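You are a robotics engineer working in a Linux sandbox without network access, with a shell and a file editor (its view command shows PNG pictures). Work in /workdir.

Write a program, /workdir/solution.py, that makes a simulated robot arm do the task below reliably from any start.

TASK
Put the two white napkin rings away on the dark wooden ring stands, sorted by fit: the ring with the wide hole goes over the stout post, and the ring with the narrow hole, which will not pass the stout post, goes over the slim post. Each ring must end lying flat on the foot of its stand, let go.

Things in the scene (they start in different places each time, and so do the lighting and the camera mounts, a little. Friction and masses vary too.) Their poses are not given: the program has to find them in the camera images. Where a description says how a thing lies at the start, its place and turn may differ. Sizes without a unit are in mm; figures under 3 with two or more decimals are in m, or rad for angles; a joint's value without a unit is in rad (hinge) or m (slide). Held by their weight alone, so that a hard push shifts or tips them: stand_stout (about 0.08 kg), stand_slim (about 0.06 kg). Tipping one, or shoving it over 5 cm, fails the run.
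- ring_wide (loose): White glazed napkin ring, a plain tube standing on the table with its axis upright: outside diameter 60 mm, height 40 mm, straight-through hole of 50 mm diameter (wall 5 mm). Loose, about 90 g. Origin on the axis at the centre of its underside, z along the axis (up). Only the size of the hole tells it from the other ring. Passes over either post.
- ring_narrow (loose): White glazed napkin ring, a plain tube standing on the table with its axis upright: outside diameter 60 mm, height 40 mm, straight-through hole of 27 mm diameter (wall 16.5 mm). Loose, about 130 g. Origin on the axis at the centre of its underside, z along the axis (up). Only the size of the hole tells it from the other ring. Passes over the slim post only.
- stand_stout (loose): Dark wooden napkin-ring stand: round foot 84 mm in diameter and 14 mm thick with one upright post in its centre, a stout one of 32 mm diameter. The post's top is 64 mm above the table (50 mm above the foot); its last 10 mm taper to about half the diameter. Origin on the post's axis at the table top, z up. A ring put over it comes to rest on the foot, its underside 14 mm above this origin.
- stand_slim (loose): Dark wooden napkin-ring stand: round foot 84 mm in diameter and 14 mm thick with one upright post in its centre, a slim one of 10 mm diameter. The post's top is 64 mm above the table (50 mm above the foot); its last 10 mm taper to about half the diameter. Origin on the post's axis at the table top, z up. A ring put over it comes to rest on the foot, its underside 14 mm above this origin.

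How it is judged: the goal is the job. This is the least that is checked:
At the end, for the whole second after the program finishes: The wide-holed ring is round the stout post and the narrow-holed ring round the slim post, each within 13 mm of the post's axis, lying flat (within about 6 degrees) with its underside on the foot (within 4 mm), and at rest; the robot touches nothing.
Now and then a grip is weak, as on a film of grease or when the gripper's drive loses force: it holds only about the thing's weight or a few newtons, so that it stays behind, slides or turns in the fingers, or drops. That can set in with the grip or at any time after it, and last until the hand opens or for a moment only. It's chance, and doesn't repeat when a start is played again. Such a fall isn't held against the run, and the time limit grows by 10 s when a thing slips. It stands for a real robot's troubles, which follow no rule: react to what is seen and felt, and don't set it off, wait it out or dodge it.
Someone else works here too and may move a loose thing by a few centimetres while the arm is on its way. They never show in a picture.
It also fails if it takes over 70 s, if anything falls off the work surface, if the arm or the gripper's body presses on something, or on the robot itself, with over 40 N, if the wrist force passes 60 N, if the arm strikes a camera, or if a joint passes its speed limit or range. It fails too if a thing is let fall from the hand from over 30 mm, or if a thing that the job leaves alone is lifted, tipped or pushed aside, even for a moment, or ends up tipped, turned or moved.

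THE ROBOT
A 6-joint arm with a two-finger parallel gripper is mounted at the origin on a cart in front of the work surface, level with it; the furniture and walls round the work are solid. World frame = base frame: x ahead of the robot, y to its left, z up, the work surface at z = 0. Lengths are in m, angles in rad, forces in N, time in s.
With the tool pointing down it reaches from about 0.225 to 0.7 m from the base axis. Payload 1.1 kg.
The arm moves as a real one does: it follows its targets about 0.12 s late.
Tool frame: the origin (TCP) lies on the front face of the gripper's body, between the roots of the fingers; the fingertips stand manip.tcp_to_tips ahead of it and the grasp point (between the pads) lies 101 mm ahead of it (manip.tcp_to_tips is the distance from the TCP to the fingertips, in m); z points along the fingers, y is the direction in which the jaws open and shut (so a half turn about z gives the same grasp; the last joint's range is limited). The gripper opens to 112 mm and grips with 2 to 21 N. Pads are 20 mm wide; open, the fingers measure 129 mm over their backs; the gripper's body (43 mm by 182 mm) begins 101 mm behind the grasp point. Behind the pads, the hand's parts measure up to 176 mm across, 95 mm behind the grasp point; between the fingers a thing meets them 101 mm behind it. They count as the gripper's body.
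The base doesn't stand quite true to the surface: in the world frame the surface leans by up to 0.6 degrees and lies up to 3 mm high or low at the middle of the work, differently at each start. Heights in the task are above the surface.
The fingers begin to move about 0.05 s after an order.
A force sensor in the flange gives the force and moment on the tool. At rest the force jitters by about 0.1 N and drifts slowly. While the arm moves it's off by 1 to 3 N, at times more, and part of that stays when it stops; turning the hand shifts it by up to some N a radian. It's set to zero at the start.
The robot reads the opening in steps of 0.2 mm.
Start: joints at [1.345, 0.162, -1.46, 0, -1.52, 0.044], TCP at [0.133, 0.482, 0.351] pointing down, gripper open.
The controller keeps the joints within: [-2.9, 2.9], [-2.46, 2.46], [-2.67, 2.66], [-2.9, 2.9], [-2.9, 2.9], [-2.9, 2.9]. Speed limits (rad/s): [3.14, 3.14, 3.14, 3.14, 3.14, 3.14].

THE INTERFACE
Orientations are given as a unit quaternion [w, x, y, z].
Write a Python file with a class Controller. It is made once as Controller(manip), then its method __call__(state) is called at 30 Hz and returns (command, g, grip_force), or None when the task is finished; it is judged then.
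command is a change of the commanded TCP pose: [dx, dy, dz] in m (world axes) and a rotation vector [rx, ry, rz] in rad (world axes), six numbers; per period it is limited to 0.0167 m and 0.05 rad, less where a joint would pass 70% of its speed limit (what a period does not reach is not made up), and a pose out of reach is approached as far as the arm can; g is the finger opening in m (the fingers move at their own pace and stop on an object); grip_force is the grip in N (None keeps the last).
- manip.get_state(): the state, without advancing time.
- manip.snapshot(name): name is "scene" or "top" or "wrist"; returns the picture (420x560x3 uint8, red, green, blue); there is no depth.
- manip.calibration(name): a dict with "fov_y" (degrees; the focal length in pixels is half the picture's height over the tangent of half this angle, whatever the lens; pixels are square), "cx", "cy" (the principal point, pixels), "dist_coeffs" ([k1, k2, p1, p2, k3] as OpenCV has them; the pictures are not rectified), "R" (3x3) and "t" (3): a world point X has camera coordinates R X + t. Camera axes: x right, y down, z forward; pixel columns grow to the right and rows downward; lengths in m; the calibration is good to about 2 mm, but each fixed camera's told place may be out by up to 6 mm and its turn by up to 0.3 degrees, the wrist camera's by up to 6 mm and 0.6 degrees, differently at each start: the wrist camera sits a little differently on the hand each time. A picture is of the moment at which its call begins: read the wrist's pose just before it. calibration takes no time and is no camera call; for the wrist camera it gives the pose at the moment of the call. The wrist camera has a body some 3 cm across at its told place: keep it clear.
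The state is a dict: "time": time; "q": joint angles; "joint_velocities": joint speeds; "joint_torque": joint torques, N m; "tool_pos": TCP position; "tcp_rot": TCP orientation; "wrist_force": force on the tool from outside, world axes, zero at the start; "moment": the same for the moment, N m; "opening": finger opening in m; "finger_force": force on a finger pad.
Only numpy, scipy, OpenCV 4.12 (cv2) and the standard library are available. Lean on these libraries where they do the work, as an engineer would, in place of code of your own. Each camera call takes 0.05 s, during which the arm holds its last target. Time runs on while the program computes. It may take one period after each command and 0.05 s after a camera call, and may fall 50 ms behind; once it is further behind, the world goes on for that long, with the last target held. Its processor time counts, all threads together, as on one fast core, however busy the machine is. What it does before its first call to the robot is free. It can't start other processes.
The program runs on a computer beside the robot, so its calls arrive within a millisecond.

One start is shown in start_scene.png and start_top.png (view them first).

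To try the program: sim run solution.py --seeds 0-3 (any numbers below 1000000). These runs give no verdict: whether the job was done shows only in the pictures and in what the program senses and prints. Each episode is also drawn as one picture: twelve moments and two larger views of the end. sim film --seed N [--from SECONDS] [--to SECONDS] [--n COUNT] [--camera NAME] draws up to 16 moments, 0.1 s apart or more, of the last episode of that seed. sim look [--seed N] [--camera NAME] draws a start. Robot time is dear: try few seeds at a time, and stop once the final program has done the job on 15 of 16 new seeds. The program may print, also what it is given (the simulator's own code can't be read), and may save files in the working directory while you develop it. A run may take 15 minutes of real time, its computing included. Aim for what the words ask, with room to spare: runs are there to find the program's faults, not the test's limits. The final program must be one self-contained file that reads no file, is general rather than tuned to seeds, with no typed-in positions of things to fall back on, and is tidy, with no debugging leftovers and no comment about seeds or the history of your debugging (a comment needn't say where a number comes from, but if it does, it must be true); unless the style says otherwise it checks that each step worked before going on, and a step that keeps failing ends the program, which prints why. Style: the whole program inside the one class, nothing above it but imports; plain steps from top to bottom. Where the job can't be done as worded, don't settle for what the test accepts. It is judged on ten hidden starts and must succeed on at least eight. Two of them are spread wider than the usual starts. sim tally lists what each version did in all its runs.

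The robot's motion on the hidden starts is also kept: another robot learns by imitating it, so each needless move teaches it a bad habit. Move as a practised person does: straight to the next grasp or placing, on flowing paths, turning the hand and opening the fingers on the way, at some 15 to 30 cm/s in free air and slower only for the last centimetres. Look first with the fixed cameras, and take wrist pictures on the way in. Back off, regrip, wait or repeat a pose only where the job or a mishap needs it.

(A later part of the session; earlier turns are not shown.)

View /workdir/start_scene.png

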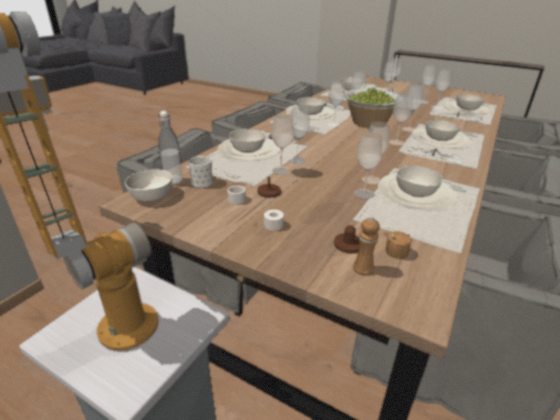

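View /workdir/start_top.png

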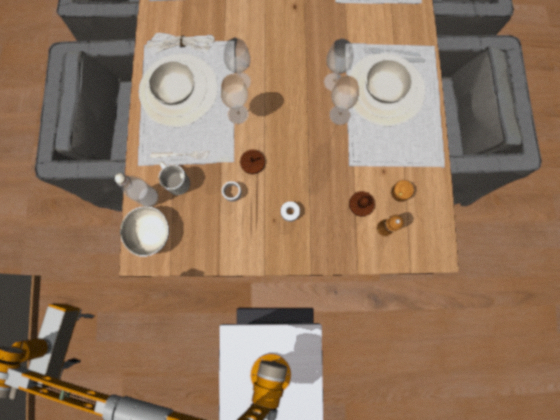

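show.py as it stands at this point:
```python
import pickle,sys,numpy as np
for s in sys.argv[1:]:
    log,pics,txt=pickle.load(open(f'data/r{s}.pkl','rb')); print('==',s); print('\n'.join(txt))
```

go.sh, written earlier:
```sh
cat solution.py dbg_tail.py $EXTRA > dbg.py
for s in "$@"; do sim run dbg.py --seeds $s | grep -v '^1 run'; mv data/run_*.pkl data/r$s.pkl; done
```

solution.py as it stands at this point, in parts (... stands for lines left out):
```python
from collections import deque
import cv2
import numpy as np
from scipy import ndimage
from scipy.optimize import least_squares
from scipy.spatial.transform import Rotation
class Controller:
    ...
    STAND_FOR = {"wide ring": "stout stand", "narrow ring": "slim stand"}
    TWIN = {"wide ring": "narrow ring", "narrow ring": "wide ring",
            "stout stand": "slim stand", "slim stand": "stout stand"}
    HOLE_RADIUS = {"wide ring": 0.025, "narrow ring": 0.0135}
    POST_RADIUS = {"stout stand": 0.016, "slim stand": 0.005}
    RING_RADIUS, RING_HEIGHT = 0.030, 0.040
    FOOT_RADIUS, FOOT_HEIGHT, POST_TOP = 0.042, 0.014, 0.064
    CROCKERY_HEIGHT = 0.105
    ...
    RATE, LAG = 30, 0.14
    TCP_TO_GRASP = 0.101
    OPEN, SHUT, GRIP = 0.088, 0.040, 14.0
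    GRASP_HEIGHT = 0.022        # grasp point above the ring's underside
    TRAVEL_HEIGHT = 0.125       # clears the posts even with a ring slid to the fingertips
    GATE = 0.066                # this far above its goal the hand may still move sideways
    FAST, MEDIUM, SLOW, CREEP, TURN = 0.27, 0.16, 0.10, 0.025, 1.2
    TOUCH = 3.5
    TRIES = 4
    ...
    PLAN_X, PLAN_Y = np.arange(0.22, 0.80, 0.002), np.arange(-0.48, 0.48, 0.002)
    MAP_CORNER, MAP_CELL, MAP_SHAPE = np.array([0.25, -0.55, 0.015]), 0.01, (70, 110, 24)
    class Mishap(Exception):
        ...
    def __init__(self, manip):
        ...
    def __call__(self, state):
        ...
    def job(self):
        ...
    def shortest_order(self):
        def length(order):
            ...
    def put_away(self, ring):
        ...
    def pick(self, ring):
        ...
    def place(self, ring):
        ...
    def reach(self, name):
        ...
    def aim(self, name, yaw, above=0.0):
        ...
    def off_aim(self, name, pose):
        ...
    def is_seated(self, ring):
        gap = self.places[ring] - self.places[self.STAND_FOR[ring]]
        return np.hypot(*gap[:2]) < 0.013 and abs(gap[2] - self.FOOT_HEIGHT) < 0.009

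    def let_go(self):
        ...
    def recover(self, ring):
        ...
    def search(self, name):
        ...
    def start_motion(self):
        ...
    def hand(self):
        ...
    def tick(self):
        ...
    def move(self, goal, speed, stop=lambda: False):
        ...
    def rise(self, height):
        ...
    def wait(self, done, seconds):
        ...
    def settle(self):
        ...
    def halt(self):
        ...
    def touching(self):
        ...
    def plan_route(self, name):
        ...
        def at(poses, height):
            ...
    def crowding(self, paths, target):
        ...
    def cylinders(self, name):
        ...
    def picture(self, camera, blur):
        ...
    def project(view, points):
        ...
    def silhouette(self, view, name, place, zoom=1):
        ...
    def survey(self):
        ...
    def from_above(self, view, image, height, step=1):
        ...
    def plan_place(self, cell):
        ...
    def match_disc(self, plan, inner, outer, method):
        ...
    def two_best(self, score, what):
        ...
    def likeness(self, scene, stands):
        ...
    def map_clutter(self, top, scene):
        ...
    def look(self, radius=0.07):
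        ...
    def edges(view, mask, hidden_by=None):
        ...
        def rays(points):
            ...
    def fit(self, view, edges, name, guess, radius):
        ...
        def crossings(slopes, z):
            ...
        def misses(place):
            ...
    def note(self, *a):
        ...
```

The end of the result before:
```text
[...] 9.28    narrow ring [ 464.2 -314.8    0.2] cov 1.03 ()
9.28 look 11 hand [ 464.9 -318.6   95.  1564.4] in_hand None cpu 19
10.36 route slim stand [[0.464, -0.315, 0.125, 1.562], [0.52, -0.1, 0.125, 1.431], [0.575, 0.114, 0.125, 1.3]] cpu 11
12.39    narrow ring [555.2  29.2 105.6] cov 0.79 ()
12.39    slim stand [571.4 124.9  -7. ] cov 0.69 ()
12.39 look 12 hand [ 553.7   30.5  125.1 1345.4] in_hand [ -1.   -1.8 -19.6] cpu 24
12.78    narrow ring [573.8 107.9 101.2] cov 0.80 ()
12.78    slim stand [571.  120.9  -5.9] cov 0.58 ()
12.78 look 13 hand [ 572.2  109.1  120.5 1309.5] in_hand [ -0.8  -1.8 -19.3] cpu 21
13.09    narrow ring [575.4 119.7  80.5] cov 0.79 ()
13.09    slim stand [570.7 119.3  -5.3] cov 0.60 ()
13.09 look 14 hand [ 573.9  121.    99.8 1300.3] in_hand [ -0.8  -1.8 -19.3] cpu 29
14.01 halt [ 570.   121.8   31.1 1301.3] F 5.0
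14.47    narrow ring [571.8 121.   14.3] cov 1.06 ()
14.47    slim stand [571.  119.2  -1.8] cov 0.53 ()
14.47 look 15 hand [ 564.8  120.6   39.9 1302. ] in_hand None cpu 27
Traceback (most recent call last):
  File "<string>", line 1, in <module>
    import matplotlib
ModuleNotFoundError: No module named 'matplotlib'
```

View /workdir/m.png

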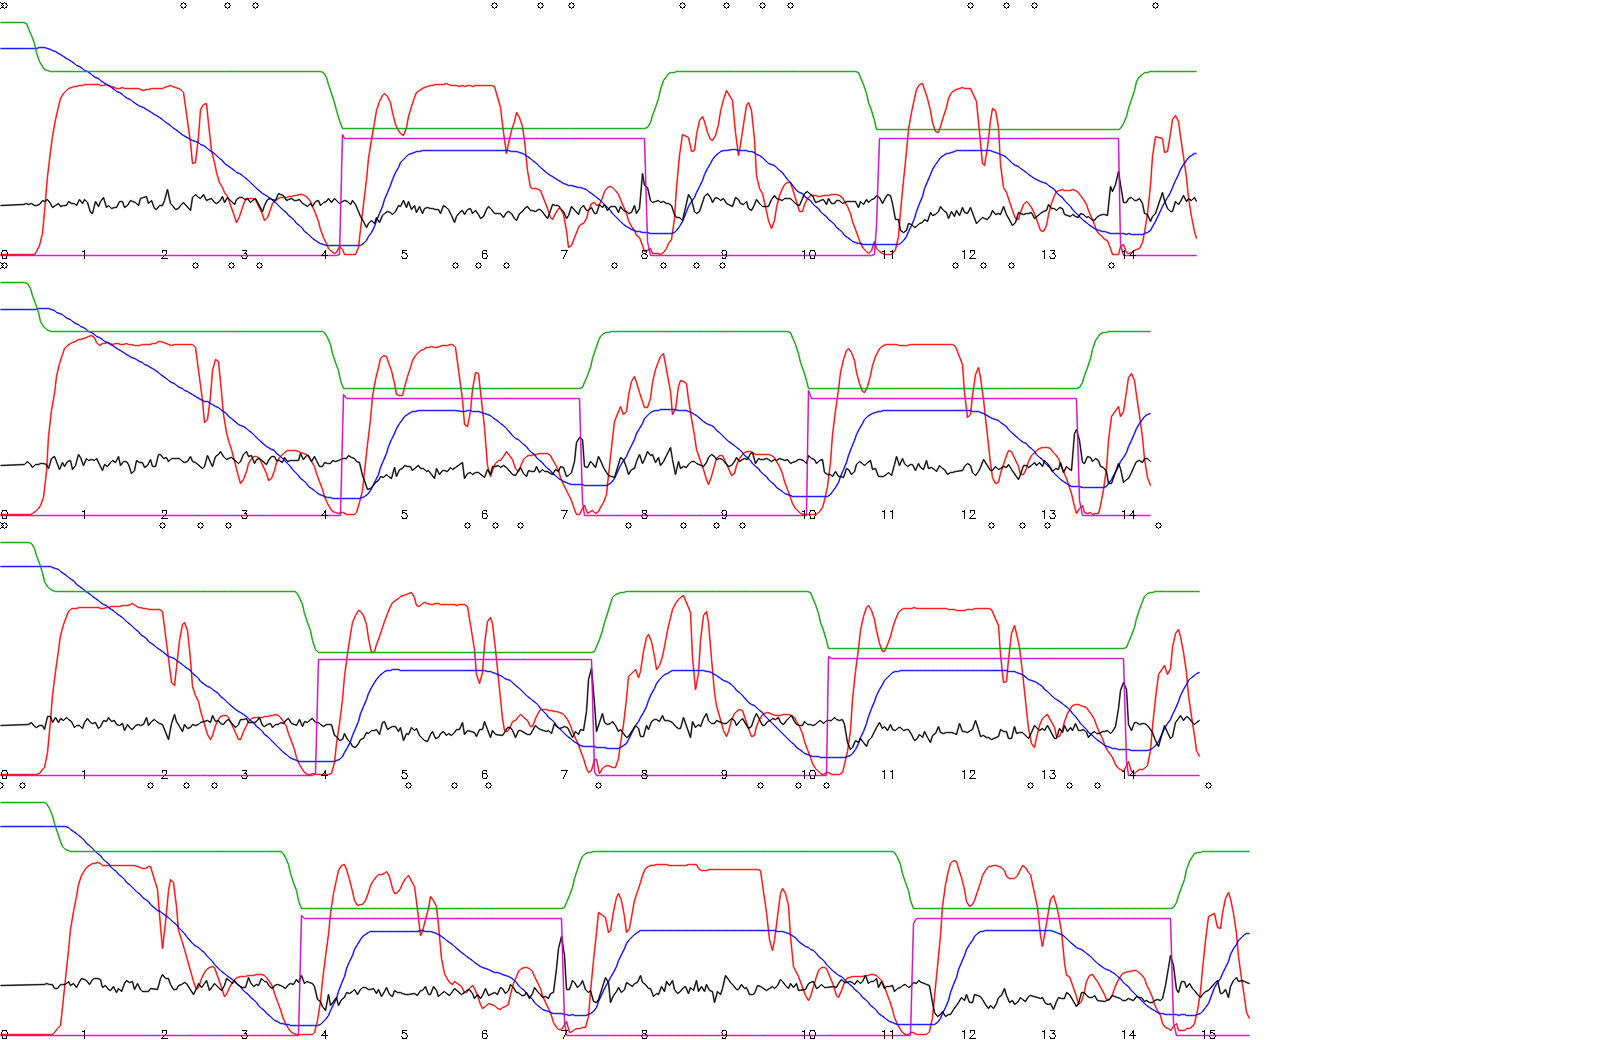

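```bash
cd /workdir; python3 - <<'E'
s=open('solution.py').read()
s=s.replace("abs(gap[2] - self.FOOT_HEIGHT) < 0.009","gap[2] < self.FOOT_HEIGHT + 0.012")
open('solution.py','w').write(s)
E
cat > stage.sh <<'E'
# usage: stage.sh seed "[(grasp_no, cond, ticks, opening),...]"
cat > extra.py <<F

_B2 = Controller
class Controller(_B2):
    plan_ = $2
    n_ = 0; was_ = None; left_ = 0; t0_ = 0
    def __call__(s, st):
        r = super().__call__(st)
        if r is None: return r
        if s.held and not s.was_: s.n_ += 1; s.t0_ = st['time']
        s.was_ = s.held
        if s.held and s.plan_ and s.plan_[0][0] == s.n_:
            t = st['time'] - s.t0_; z = s.hand()[2]; d = np.hypot(*(s.places[s.STAND_FOR[s.held]] - s.hand()[:3])[:2])
            if eval(s.plan_[0][1]):
                _, _, s.left_, s.g_ = s.plan_.pop(0); print('staged at %.2f' % st['time'], np.round(s.hand(), 3))
        if s.left_ > 0:
            s.left_ -= 1; return r[0], s.g_, r[2]
        return r
F
EXTRA=extra.py bash go.sh $1
E
bash stage.sh 1 "[(1,'t>0.05',16,.063),(2,'t>1.1',7,.063),(4,'d<0.07',7,.063)]"
bash stage.sh 2 "[(1,'d<0.11 and t>.7',7,.063),(3,'d<0.03',7,.063)]"
bash stage.sh 3 "[(1,'t>.8',2,.063),(2,'d<0.05',7,.063)]"
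```

```text
seed 1: ran (29.37 s, 0.17 s of it while the program computed)
  peaks (forces smoothed over 0.04 s; joint_speed as a share of its limit): {'wrist_N': 6.02, 'joint_speed': 0.37}
  printed:
    staged at 4.12 [0.438 0.095 0.016 1.302]
    4.9 s: the narrow ring slipped out of the fingers.
    staged at 8.53 [0.534 0.058 0.124 1.307]
    9.0 s: the narrow ring slipped out of the fingers.
    staged at 19.27 [ 0.611 -0.173  0.125  1.297]
    19.7 s: the wide ring slipped out of the fingers.
    Both rings lie on their stands.
seed 1 drawn, picture: /workdir/pics/film_22_1.png
seed 2: ran (19.73 s, 0.1 s of it while the program computed)
  peaks (forces smoothed over 0.04 s; joint_speed as a share of its limit): {'wrist_N': 3.9, 'joint_speed': 0.27}; upsets: ['ring_wide was moved 19 mm at 2.1 s']
  printed:
    staged at 5.42 [ 0.579 -0.053  0.126  1.043]
    5.9 s: the wide ring slipped out of the fingers.
    staged at 17.02 [0.602 0.064 0.123 1.554]
    17.5 s: the narrow ring slipped out of the fingers.
    Both rings lie on their stands.
seed 2 drawn, picture: /workdir/pics/film_23_2.png
seed 3: ran (28.56 s, 0.14 s of it while the program computed)
  peaks (forces smoothed over 0.04 s; joint_speed as a share of its limit): {'wrist_N': 4.12, 'joint_speed': 0.32}; upsets: ['ring_wide was moved 25 mm at 4.8 s']
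  printed:
    staged at 4.72 [0.49  0.175 0.123 1.313]
    5.0 s: the narrow ring slipped out of the fingers.
    staged at 9.54 [ 0.638 -0.079  0.125  1.3  ]
    10.0 s: the narrow ring slipped out of the fingers.
    20.2 s: the wide ring slipped out of the fingers.
    Both rings lie on their stands.
seed 3 drawn, picture: /workdir/pics/film_24_3.png
```

```bash
cd /workdir; python3 show.py 1 2 3 | grep -v '^[0-9.]* *\(s[lt][a-z]* stand\)' | cut -c1-130
```

View /workdir/pics/film_24_3.png

```text
== 1
0.00 route narrow ring [[0.131, 0.482, 0.25, 1.304], [0.284, 0.293, 0.187, 1.304], [0.436, 0.104, 0.125, 1.304]] cpu 16
2.17    narrow ring [438.9  93.6  -4.9] cov 0.86 ()
2.17 look 2 hand [ 384.7  167.7  145.6 1304.6] in_hand None cpu 27
2.66    narrow ring [437.2  95.1  -4. ] cov 1.04 ()
2.66 look 3 hand [ 438.4  100.5  113.5 1294.4] in_hand None cpu 25
3.01    narrow ring [437.3  95.3  -3.7] cov 1.04 ()
3.01 look 4 hand [ 437.7   94.9   84.4 1300.7] in_hand None cpu 19
4.06 route slim stand [[0.437, 0.095, 0.125, 1.304], [0.557, 0.048, 0.125, 1.304], [0.676, 0.0, 0.125, 1.304]] cpu 15
5.16    narrow ring [430.6  95.6  -5.2] cov 0.96 ()
5.16 look 5 hand [ 490.7   76.1  125.2 1304.2] in_hand None cpu 27
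5.16 route narrow ring [[0.488, 0.075, 0.125, 1.304], [0.46, 0.085, 0.125, 1.304], [0.431, 0.096, 0.125, 1.304]] cpu 12
5.44    narrow ring [430.8  95.7  -4.9] cov 0.97 ()
5.44 look 6 hand [ 488.5   76.8  124.8 1302. ] in_hand None cpu 18
5.92    narrow ring [432.3  96.1  -3.9] cov 1.04 ()
5.92 look 7 hand [ 432.5   97.4  113.5 1303.1] in_hand None cpu 23
6.28    narrow ring [432.4  96.   -3.9] cov 1.04 ()
6.28 look 8 hand [ 431.5   96.5   86.8 1301.9] in_hand None cpu 23
7.39 route slim stand [[0.432, 0.096, 0.125, 1.304], [0.554, 0.048, 0.125, 1.304], [0.676, 0.0, 0.125, 1.304]] cpu 12
8.79    narrow ring [573.7  29.   18.8] cov 0.33 ()
8.79 look 9 hand [ 599.6   32.5  125.6 1306.4] in_hand [ -10.1   24.1 -106.8] cpu 49
8.79 route slim stand [[0.676, 0.0, 0.125, 1.304], [0.692, -0.005, 0.125, 1.304], [0.709, -0.01, 0.125, 1.304]] cpu 12
9.31    narrow ring [559.1  11.4  -7.3] cov 0.84 ()
9.31 look 10 hand [ 662.6    6.1  124.7 1297.9] in_hand None cpu 46
9.31 route narrow ring [[0.66, 0.006, 0.125, 1.304], [0.609, 0.009, 0.125, 1.304], [0.559, 0.011, 0.125, 1.304]] cpu 16
9.79    narrow ring [560.4  11.9  -6.2] cov 0.91 ()
9.79 look 11 hand [ 637.8    4.5  125.4 1297.2] in_hand None cpu 25
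10.28    narrow ring [562.6  12.5  -5.6] cov 1.03 ()
10.28 look 12 hand [ 562.2   13.   113.6 1302. ] in_hand None cpu 23
10.62    narrow ring [562.7  12.6  -5.1] cov 1.04 ()
10.62 look 13 hand [ 561.7   12.9   85.6 1301.9] in_hand None cpu 27
11.71 route slim stand [[0.563, 0.013, 0.125, 1.304], [0.624, 0.001, 0.125, 1.304], [0.686, -0.011, 0.125, 1.304]] cpu 13
12.57    narrow ring [601.6   8.6 103.9] cov 0.78 ()
12.57 look 14 hand [ 604.3    7.6  124.4 1306.9] in_hand [  0.3   2.9 -20.5] cpu 37
12.99    narrow ring [679.6 -11.2  97.3] cov 0.78 ()
12.99 look 15 hand [ 682.2  -12.4  117.5 1298.8] in_hand [  0.4   2.9 -20.2] cpu 28
13.31    narrow ring [685.8 -11.5  77.1] cov 0.78 ()
13.31 look 16 hand [ 688.5  -12.8   97.2 1299.6] in_hand [  0.5   2.9 -20.2] cpu 28
14.22 halt [ 681.7  -10.3   29.4 1305.5] F 4.0
14.76    narrow ring [679.8  -9.5   9. ] cov 1.08 ()
14.76 look 17 hand [ 678.9  -14.3   42.5 1295.4] in_hand None cpu 37
14.76 route wide ring [[0.682, -0.01, 0.125, 1.304], [0.565, -0.121, 0.125, 1.304], [0.448, -0.232, 0.125, 1.304]] cpu 16
16.04    wide ring [ 448.4 -244.2   -3.4] cov 1.01 ()
16.04 look 18 hand [ 510.9 -173.7  125.3 1303.5] in_hand None cpu 21
16.52    wide ring [ 449.1 -242.5   -3.6] cov 1.04 ()
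16.52 look 19 hand [ 450.7 -233.5  113.9 1299.8] in_hand None cpu 22
16.88    wide ring [ 449.2 -242.2   -3. ] cov 1.04 ()
16.88 look 20 hand [ 448.8 -241.1   86.  1301.5] in_hand None cpu 21
17.93 route stout stand [[0.449, -0.242, 0.125, 1.304], [0.56, -0.194, 0.125, 1.304], [0.67, -0.146, 0.125, 1.304]] cpu 16
19.19    wide ring [ 586.6 -181.2  105.3] cov 0.79 ()
19.19 look 21 hand [ 589.2 -182.3  125.  1296.2] in_hand [  0.3   2.8 -19.7] cpu 27
19.61    narrow ring [678.5  -7.4  10. ] cov 0.25 ()
19.61    wide ring [ 639.7 -154.7   97.9] cov 0.15 ()
19.61 look 22 hand [ 668.1 -147.5  118.7 1302.8] in_hand [  0.3   2.8 -19.7] cpu 35
20.52    narrow ring [678.4  -7.9  12.8] cov 0.33 ()
20.52    wide ring [ 558.2 -166.5    2.4] cov 0.13 ()
20.52 look 23 hand [ 673.1 -142.7  123.1 1300.5] in_hand None cpu 36
21.38    narrow ring [678.3  -8.   11.4] cov 0.58 ()
21.38    wide ring [ 553.7 -210.5   -4.7] cov 0.69 ()
21.38 look 24 hand [ 673.  -143.5  247.6 1302.4] in_hand None cpu 30
21.38 route wide ring [[0.672, -0.144, 0.25, 1.304], [0.613, -0.177, 0.187, 1.304], [0.554, -0.21, 0.125, 1.304]] cpu 8
22.12    wide ring [ 554.5 -209.7   -5.9] cov 1.01 ()
22.12 look 25 hand [ 612.3 -177.9  183.  1306.6] in_hand None cpu 21
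22.61    wide ring [ 556.  -208.1   -4.1] cov 1.03 ()
22.61 look 26 hand [ 555.1 -212.   113.1 1295.3] in_hand None cpu 17
22.96    wide ring [ 556.1 -207.9   -3.4] cov 1.05 ()
22.96 look 27 hand [ 554.3 -210.2   86.6 1299.3] in_hand None cpu 20
24.04 route stout stand [[0.556, -0.208, 0.125, 1.304], [0.622, -0.17, 0.125, 1.304], [0.688, -0.132, 0.125, 1.304]] cpu 14
24.98    wide ring [ 607.7 -176.2  104.4] cov 0.77 ()
24.98 look 28 hand [ 609.9 -178.9  125.2 1301.1] in_hand [  2.    2.9 -20.7] cpu 35
25.39    narrow ring [678.3  -7.7   8.4] cov 0.49 ()
25.39    wide ring [ 683.3 -131.1   97.5] cov 0.76 ()
25.39 look 29 hand [ 685.4 -133.9  118.  1303.7] in_hand [  2.2   2.8 -20.5] cpu 39
25.74    narrow ring [677.9  -7.5   7. ] cov 0.45 ()
25.74    wide ring [ 691.2 -132.5   75. ] cov 0.78 ()
25.74 look 30 hand [ 693.3 -135.5   95.4 1301.9] in_hand [  2.3   2.8 -20.4] cpu 29
26.82 halt [ 688.9 -134.9   24.3 1304.2] F 4.9
27.36    narrow ring [678.7  -7.9  14.6] cov 0.27 ()
27.36    wide ring [ 673.1 -129.3   10.7] cov 1.08 ()
27.36 look 31 hand [ 680.7 -134.6   34.  1296. ] in_hand None cpu 41
== 2
0.00 route wide ring [[0.133, 0.483, 0.25, 1.301], [0.322, 0.272, 0.187, 1.17], [0.512, 0.062, 0.125, 1.039]] cpu 12
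2.37    wide ring [525.5  44.7  -4.9] cov 0.78 ()
2.37 look 2 hand [ 454.7  123.8  142.5 1081.4] in_hand None cpu 19
2.88    narrow ring [497.1 -64.1  -4.5] cov 0.59 ()
2.88    wide ring [523.5  46.8  -3.9] cov 1.04 ()
2.88 look 3 hand [ 516.3   54.3  110.  1037.5] in_hand None cpu 37
3.20    narrow ring [497.4 -63.2  -2.8] cov 0.46 ()
3.20    wide ring [523.3  47.   -3.8] cov 1.05 ()
3.20 look 4 hand [ 524.9   49.6   87.7 1044.5] in_hand None cpu 37
4.28 route stout stand [[0.523, 0.047, 0.125, 1.039], [0.577, -0.05, 0.125, 1.039], [0.63, -0.148, 0.125, 1.039]] cpu 14
5.48    narrow ring [494.8 -63.4  -8.7] cov 0.68 ()
5.48    wide ring [590.  -69.9 105.6] cov 0.77 ()
5.48 look 5 hand [ 587.8  -68.9  125.4 1042.6] in_hand [  0.2  -2.4 -19.9] cpu 38
6.63    narrow ring [596.4 -95.4   9.1] cov 0.55 ()
6.63    wide ring [ 545.1 -131.    64.8] cov 0.18 ()
6.63 look 6 hand [ 627.8 -151.1  122.2 1041.6] in_hand None cpu 38
7.55    narrow ring [494.9 -61.5  -9.3] cov 1.01 ()
7.55    wide ring [596.8 -95.6  14.5] cov 0.56 ()
7.55 look 7 hand [ 628.4 -152.3  249.  1037.4] in_hand None cpu 55
7.55 route wide ring [[0.628, -0.152, 0.25, 1.039], [0.613, -0.124, 0.187, 1.301], [0.597, -0.096, 0.125, 1.562]] cpu 16
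8.17    narrow ring [495.9 -61.6  -9.2] cov 1.04 ()
8.17    wide ring [597.3 -93.2  16.3] cov 0.62 ()
8.17 look 8 hand [ 617.  -131.1  199.6 1247.8] in_hand None cpu 47
8.42    narrow ring [497.3 -61.6  -7.8] cov 1.04 ()
8.42    wide ring [594.9 -93.5   4.4] cov 0.68 ()
8.42 look 9 hand [ 605.4 -109.   153.2 1443.4] in_hand None cpu 42
8.77    narrow ring [498.3 -61.4  -6.6] cov 1.10 ()
8.77    wide ring [595.  -97.8  -4.7] cov 0.60 ()
8.77 look 10 hand [ 596.1  -92.8  107.3 1563.1] in_hand None cpu 32
9.95 route stout stand [[0.595, -0.098, 0.125, 1.562], [0.613, -0.127, 0.125, 1.562], [0.632, -0.156, 0.125, 1.562]] cpu 10
10.62    narrow ring [498.3 -61.5  -5.5] cov 1.10 ()
10.62    wide ring [ 599.1 -104.8   81.6] cov 0.53 ()
10.62 look 11 hand [ 598.  -100.6  103.2 1563.8] in_hand [ -4.3  -1.1 -21.6] cpu 29
11.00    wide ring [ 629.2 -154.5   98.2] cov 0.54 ()
11.00 look 12 hand [ 628.2 -149.9  120.2 1557.1] in_hand [ -4.5  -1.1 -21.9] cpu 32
11.35    wide ring [ 634.  -159.4   75.6] cov 0.55 ()
11.35 look 13 hand [ 632.9 -154.9   97.4 1559.8] in_hand [ -4.5  -1.1 -21.9] cpu 29
12.53 halt [ 628.7 -156.2   25.9 1558.2] F 3.9
13.03    wide ring [ 618.5 -152.7   10.2] cov 1.08 ()
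13.03 look 14 hand [ 621.9 -152.3   36.6 1562.6] in_hand None cpu 35
13.03 route narrow ring [[0.629, -0.156, 0.125, 1.562], [0.564, -0.109, 0.125, 1.562], [0.498, -0.062, 0.125, 1.562]] cpu 12
13.72    narrow ring [498.3 -60.4  -4.7] cov 1.02 ()
13.72    wide ring [ 618.8 -152.5    9.1] cov 0.76 ()
13.72 look 15 hand [ 569.4 -115.7  123.7 1555.8] in_hand None cpu 37
14.20    narrow ring [499.8 -61.4  -4.9] cov 1.03 ()
14.20    wide ring [ 620.8 -154.1    8.7] cov 0.40 ()
14.20 look 16 hand [ 501.4  -63.5  113.4 1566. ] in_hand None cpu 34
14.52    narrow ring [499.7 -61.6  -5.2] cov 1.04 ()
14.52 look 17 hand [ 501.   -62.    90.1 1563. ] in_hand None cpu 27
15.63 route slim stand [[0.5, -0.062, 0.125, 1.562], [0.556, 0.01, 0.125, 1.562], [0.611, 0.081, 0.125, 1.562]] cpu 12
16.70    narrow ring [560.7   9.6 102.7] cov 0.79 ()
16.70 look 18 hand [ 558.4    9.9  124.3 1554.5] in_hand [ -0.3  -2.3 -21.6] cpu 32
17.05    narrow ring [607.7  69.2 100.2] cov 0.78 ()
17.05 look 19 hand [ 605.4   69.5  121.8 1555.7] in_hand [ -0.3  -2.3 -21.6] cpu 27
17.40    narrow ring [624.6  80.4  10.2] cov 0.76 ()
17.40 look 20 hand [ 615.2   82.5  101.6 1561.2] in_hand [ -2.   -9.4 -91.4] cpu 26
18.38    narrow ring [624.7  80.3   9.9] cov 1.03 ()
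18.38 look 21 hand [ 613.2   82.9  123.6 1562.9] in_hand None cpu 21
== 3
0.00 route narrow ring [[0.134, 0.483, 0.25, 1.298], [0.303, 0.338, 0.187, 1.298], [0.472, 0.194, 0.125, 1.298]] cpu 12
2.01    narrow ring [473.9 197.7  -5.5] cov 0.86 ()
2.01 look 2 hand [ 409.4  243.8  147.1 1300.9] in_hand None cpu 35
2.49    narrow ring [472.6 198.8  -4.1] cov 1.02 ()
2.49 look 3 hand [ 471.4  193.9  112.7 1295.3] in_hand None cpu 28
2.84    narrow ring [472.7 198.8  -3.5] cov 1.04 ()
2.84 look 4 hand [ 473.5  197.3   84.5 1300. ] in_hand None cpu 38
3.89 route slim stand [[0.473, 0.199, 0.125, 1.298], [0.568, 0.039, 0.125, 1.298], [0.664, -0.12, 0.125, 1.298]] cpu 11
5.56    narrow ring [495.4 135.   -3.5] cov 1.06 ()
5.56 look 5 hand [ 541.6   87.8  124.1 1305.2] in_hand None cpu 27
5.56 route narrow ring [[0.541, 0.085, 0.125, 1.298], [0.518, 0.11, 0.125, 1.298], [0.495, 0.135, 0.125, 1.298]] cpu 12
5.91    narrow ring [495.5 135.1  -3.4] cov 1.06 ()
5.91 look 6 hand [ 538.1   83.5  124.9 1293.6] in_hand None cpu 30
6.36    narrow ring [496.3 135.   -3.3] cov 1.03 ()
6.36 look 7 hand [ 496.3  134.   115.6 1307. ] in_hand None cpu 24
6.71    narrow ring [496.4 134.9  -3.3] cov 1.04 ()
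6.71 look 8 hand [ 496.7  135.8   88.2 1302.9] in_hand None cpu 25
7.83 route slim stand [[0.496, 0.135, 0.125, 1.298], [0.58, 0.007, 0.125, 1.298], [0.664, -0.12, 0.125, 1.298]] cpu 17
9.36    narrow ring [620.5 -43.  103.3] cov 0.79 ()
9.36 look 9 hand [ 619.   -43.2  124.8 1312.1] in_hand [  0.6  -1.4 -21.5] cpu 33
9.71    narrow ring [663.2 -97.6  53.9] cov 0.64 ()
9.71 look 10 hand [ 660.  -104.4  123.2 1309.4] in_hand [  7.4  -1.3 -69.4] cpu 36
10.76    narrow ring [702.4 -19.   -2.9] cov 0.63 ()
10.76 look 11 hand [ 664.6 -121.3  122.7 1299.4] in_hand None cpu 29
10.76 route narrow ring [[0.665, -0.119, 0.125, 1.298], [0.684, -0.069, 0.125, 1.691], [0.702, -0.019, 0.125, 2.083]] cpu 12
11.51    narrow ring [702.5 -19.7  -3.2] cov 1.05 ()
11.51 look 12 hand [ 685.6  -68.   126.7 1708.5] in_hand None cpu 33
11.96    narrow ring [702.9 -19.9  -3.7] cov 1.01 ()
11.96 look 13 hand [ 703.5  -17.7  116.5 2076.7] in_hand None cpu 29
12.31    narrow ring [703.  -19.7  -2.9] cov 1.04 ()
12.31 look 14 hand [ 702.7  -18.1   85.1 2089.1] in_hand None cpu 35
13.36 route slim stand [[0.703, -0.02, 0.125, 2.083], [0.685, -0.096, 0.125, 1.952], [0.667, -0.172, 0.125, 1.821]] cpu 5
14.36    narrow ring [689.5 -92.6 108.3] cov 0.79 ()
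14.36 look 15 hand [ 687.9  -92.5  126.5 1963.5] in_hand [ -0.7  -1.4 -18.2] cpu 34
14.74    narrow ring [ 670.3 -167.2  102. ] cov 0.53 ()
14.74 look 16 hand [ 668.7 -166.7  120.4 1832.7] in_hand [ -0.9  -1.4 -18.4] cpu 29
15.06    narrow ring [ 667.4 -171.6   82.6] cov 0.57 ()
15.06 look 17 hand [ 665.8 -171.2  101.  1825.8] in_hand [ -0.8  -1.4 -18.4] cpu 31
16.14 halt [ 664.8 -169.9   29.3 1823.8] F 3.6
16.64    narrow ring [ 666.4 -170.3   11. ] cov 1.06 ()
16.64 look 18 hand [ 659.5 -168.5   41.1 1824.5] in_hand None cpu 30
16.64 route wide ring [[0.665, -0.17, 0.125, 1.821], [0.545, -0.147, 0.125, 1.821], [0.426, -0.124, 0.125, 1.821]] cpu 12
17.66    wide ring [413.9 -98.2  -4.7] cov 1.11 ()
17.66 look 19 hand [ 510.6 -139.1  125.6 1826.3] in_hand None cpu 19
17.66 route wide ring [[0.426, -0.124, 0.125, 1.821], [0.42, -0.111, 0.125, 1.821], [0.414, -0.098, 0.125, 1.821]] cpu 4
17.88    wide ring [414.6 -98.   -3.6] cov 1.06 ()
17.88 look 20 hand [ 467.  -130.7  125.4 1826.1] in_hand None cpu 23
18.32    wide ring [415.2 -98.   -5.4] cov 1.00 ()
18.32 look 21 hand [ 417.5 -100.2  115.  1824.9] in_hand None cpu 24
18.68    wide ring [415.4 -98.   -4.9] cov 1.02 ()
18.68 look 22 hand [ 416.3  -97.9   85.7 1824.6] in_hand None cpu 20
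19.76 route stout stand [[0.415, -0.098, 0.125, 1.821], [0.527, -0.032, 0.125, 1.821], [0.638, 0.034, 0.125, 1.821]] cpu 12
21.09    wide ring [412.6 -98.5  -5.8] cov 1.01 ()
21.09 look 23 hand [ 418.2  -95.8  124.4 1828.5] in_hand None cpu 30
21.09 route wide ring [[0.415, -0.098, 0.125, 1.821], [0.414, -0.098, 0.125, 1.821], [0.413, -0.098, 0.125, 1.821]] cpu 12
21.24    wide ring [412.6 -98.4  -5.6] cov 1.00 ()
21.24 look 24 hand [ 416.8  -95.9  125.4 1828.7] in_hand None cpu 20
21.73    wide ring [412.7 -98.2  -5.6] cov 1.00 ()
21.73 look 25 hand [ 412.3  -99.1  113.9 1824.7] in_hand None cpu 25
22.07    wide ring [412.9 -98.1  -5.2] cov 1.03 ()
22.07 look 26 hand [ 412.3  -99.1   84.6 1823.4] in_hand None cpu 23
23.16 route stout stand [[0.413, -0.098, 0.125, 1.821], [0.526, -0.032, 0.125, 1.821], [0.638, 0.034, 0.125, 1.821]] cpu 19
24.56    wide ring [569.6 -11.8 104.4] cov 0.78 ()
24.56 look 27 hand [ 568.1  -11.9  124.8 1812.6] in_hand [ -0.2  -1.4 -20.4] cpu 31
24.91    wide ring [630.6  25.5 101. ] cov 0.78 ()
24.91 look 28 hand [ 629.1   25.5  121.8 1818.1] in_hand [ -0.3  -1.4 -20.7] cpu 36
25.26    wide ring [644.4  33.3  80.4] cov 0.77 ()
25.26 look 29 hand [ 643.    33.4  101.3 1822.1] in_hand [ -0.4  -1.4 -20.9] cpu 22
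26.27 halt [ 638.7   33.4   32.6 1825.8] F 5.3
26.77    wide ring [640.2  33.4  11.6] cov 1.08 ()
26.77 look 30 hand [ 633.6   32.5   40.6 1825. ] in_hand None cpu 25
```

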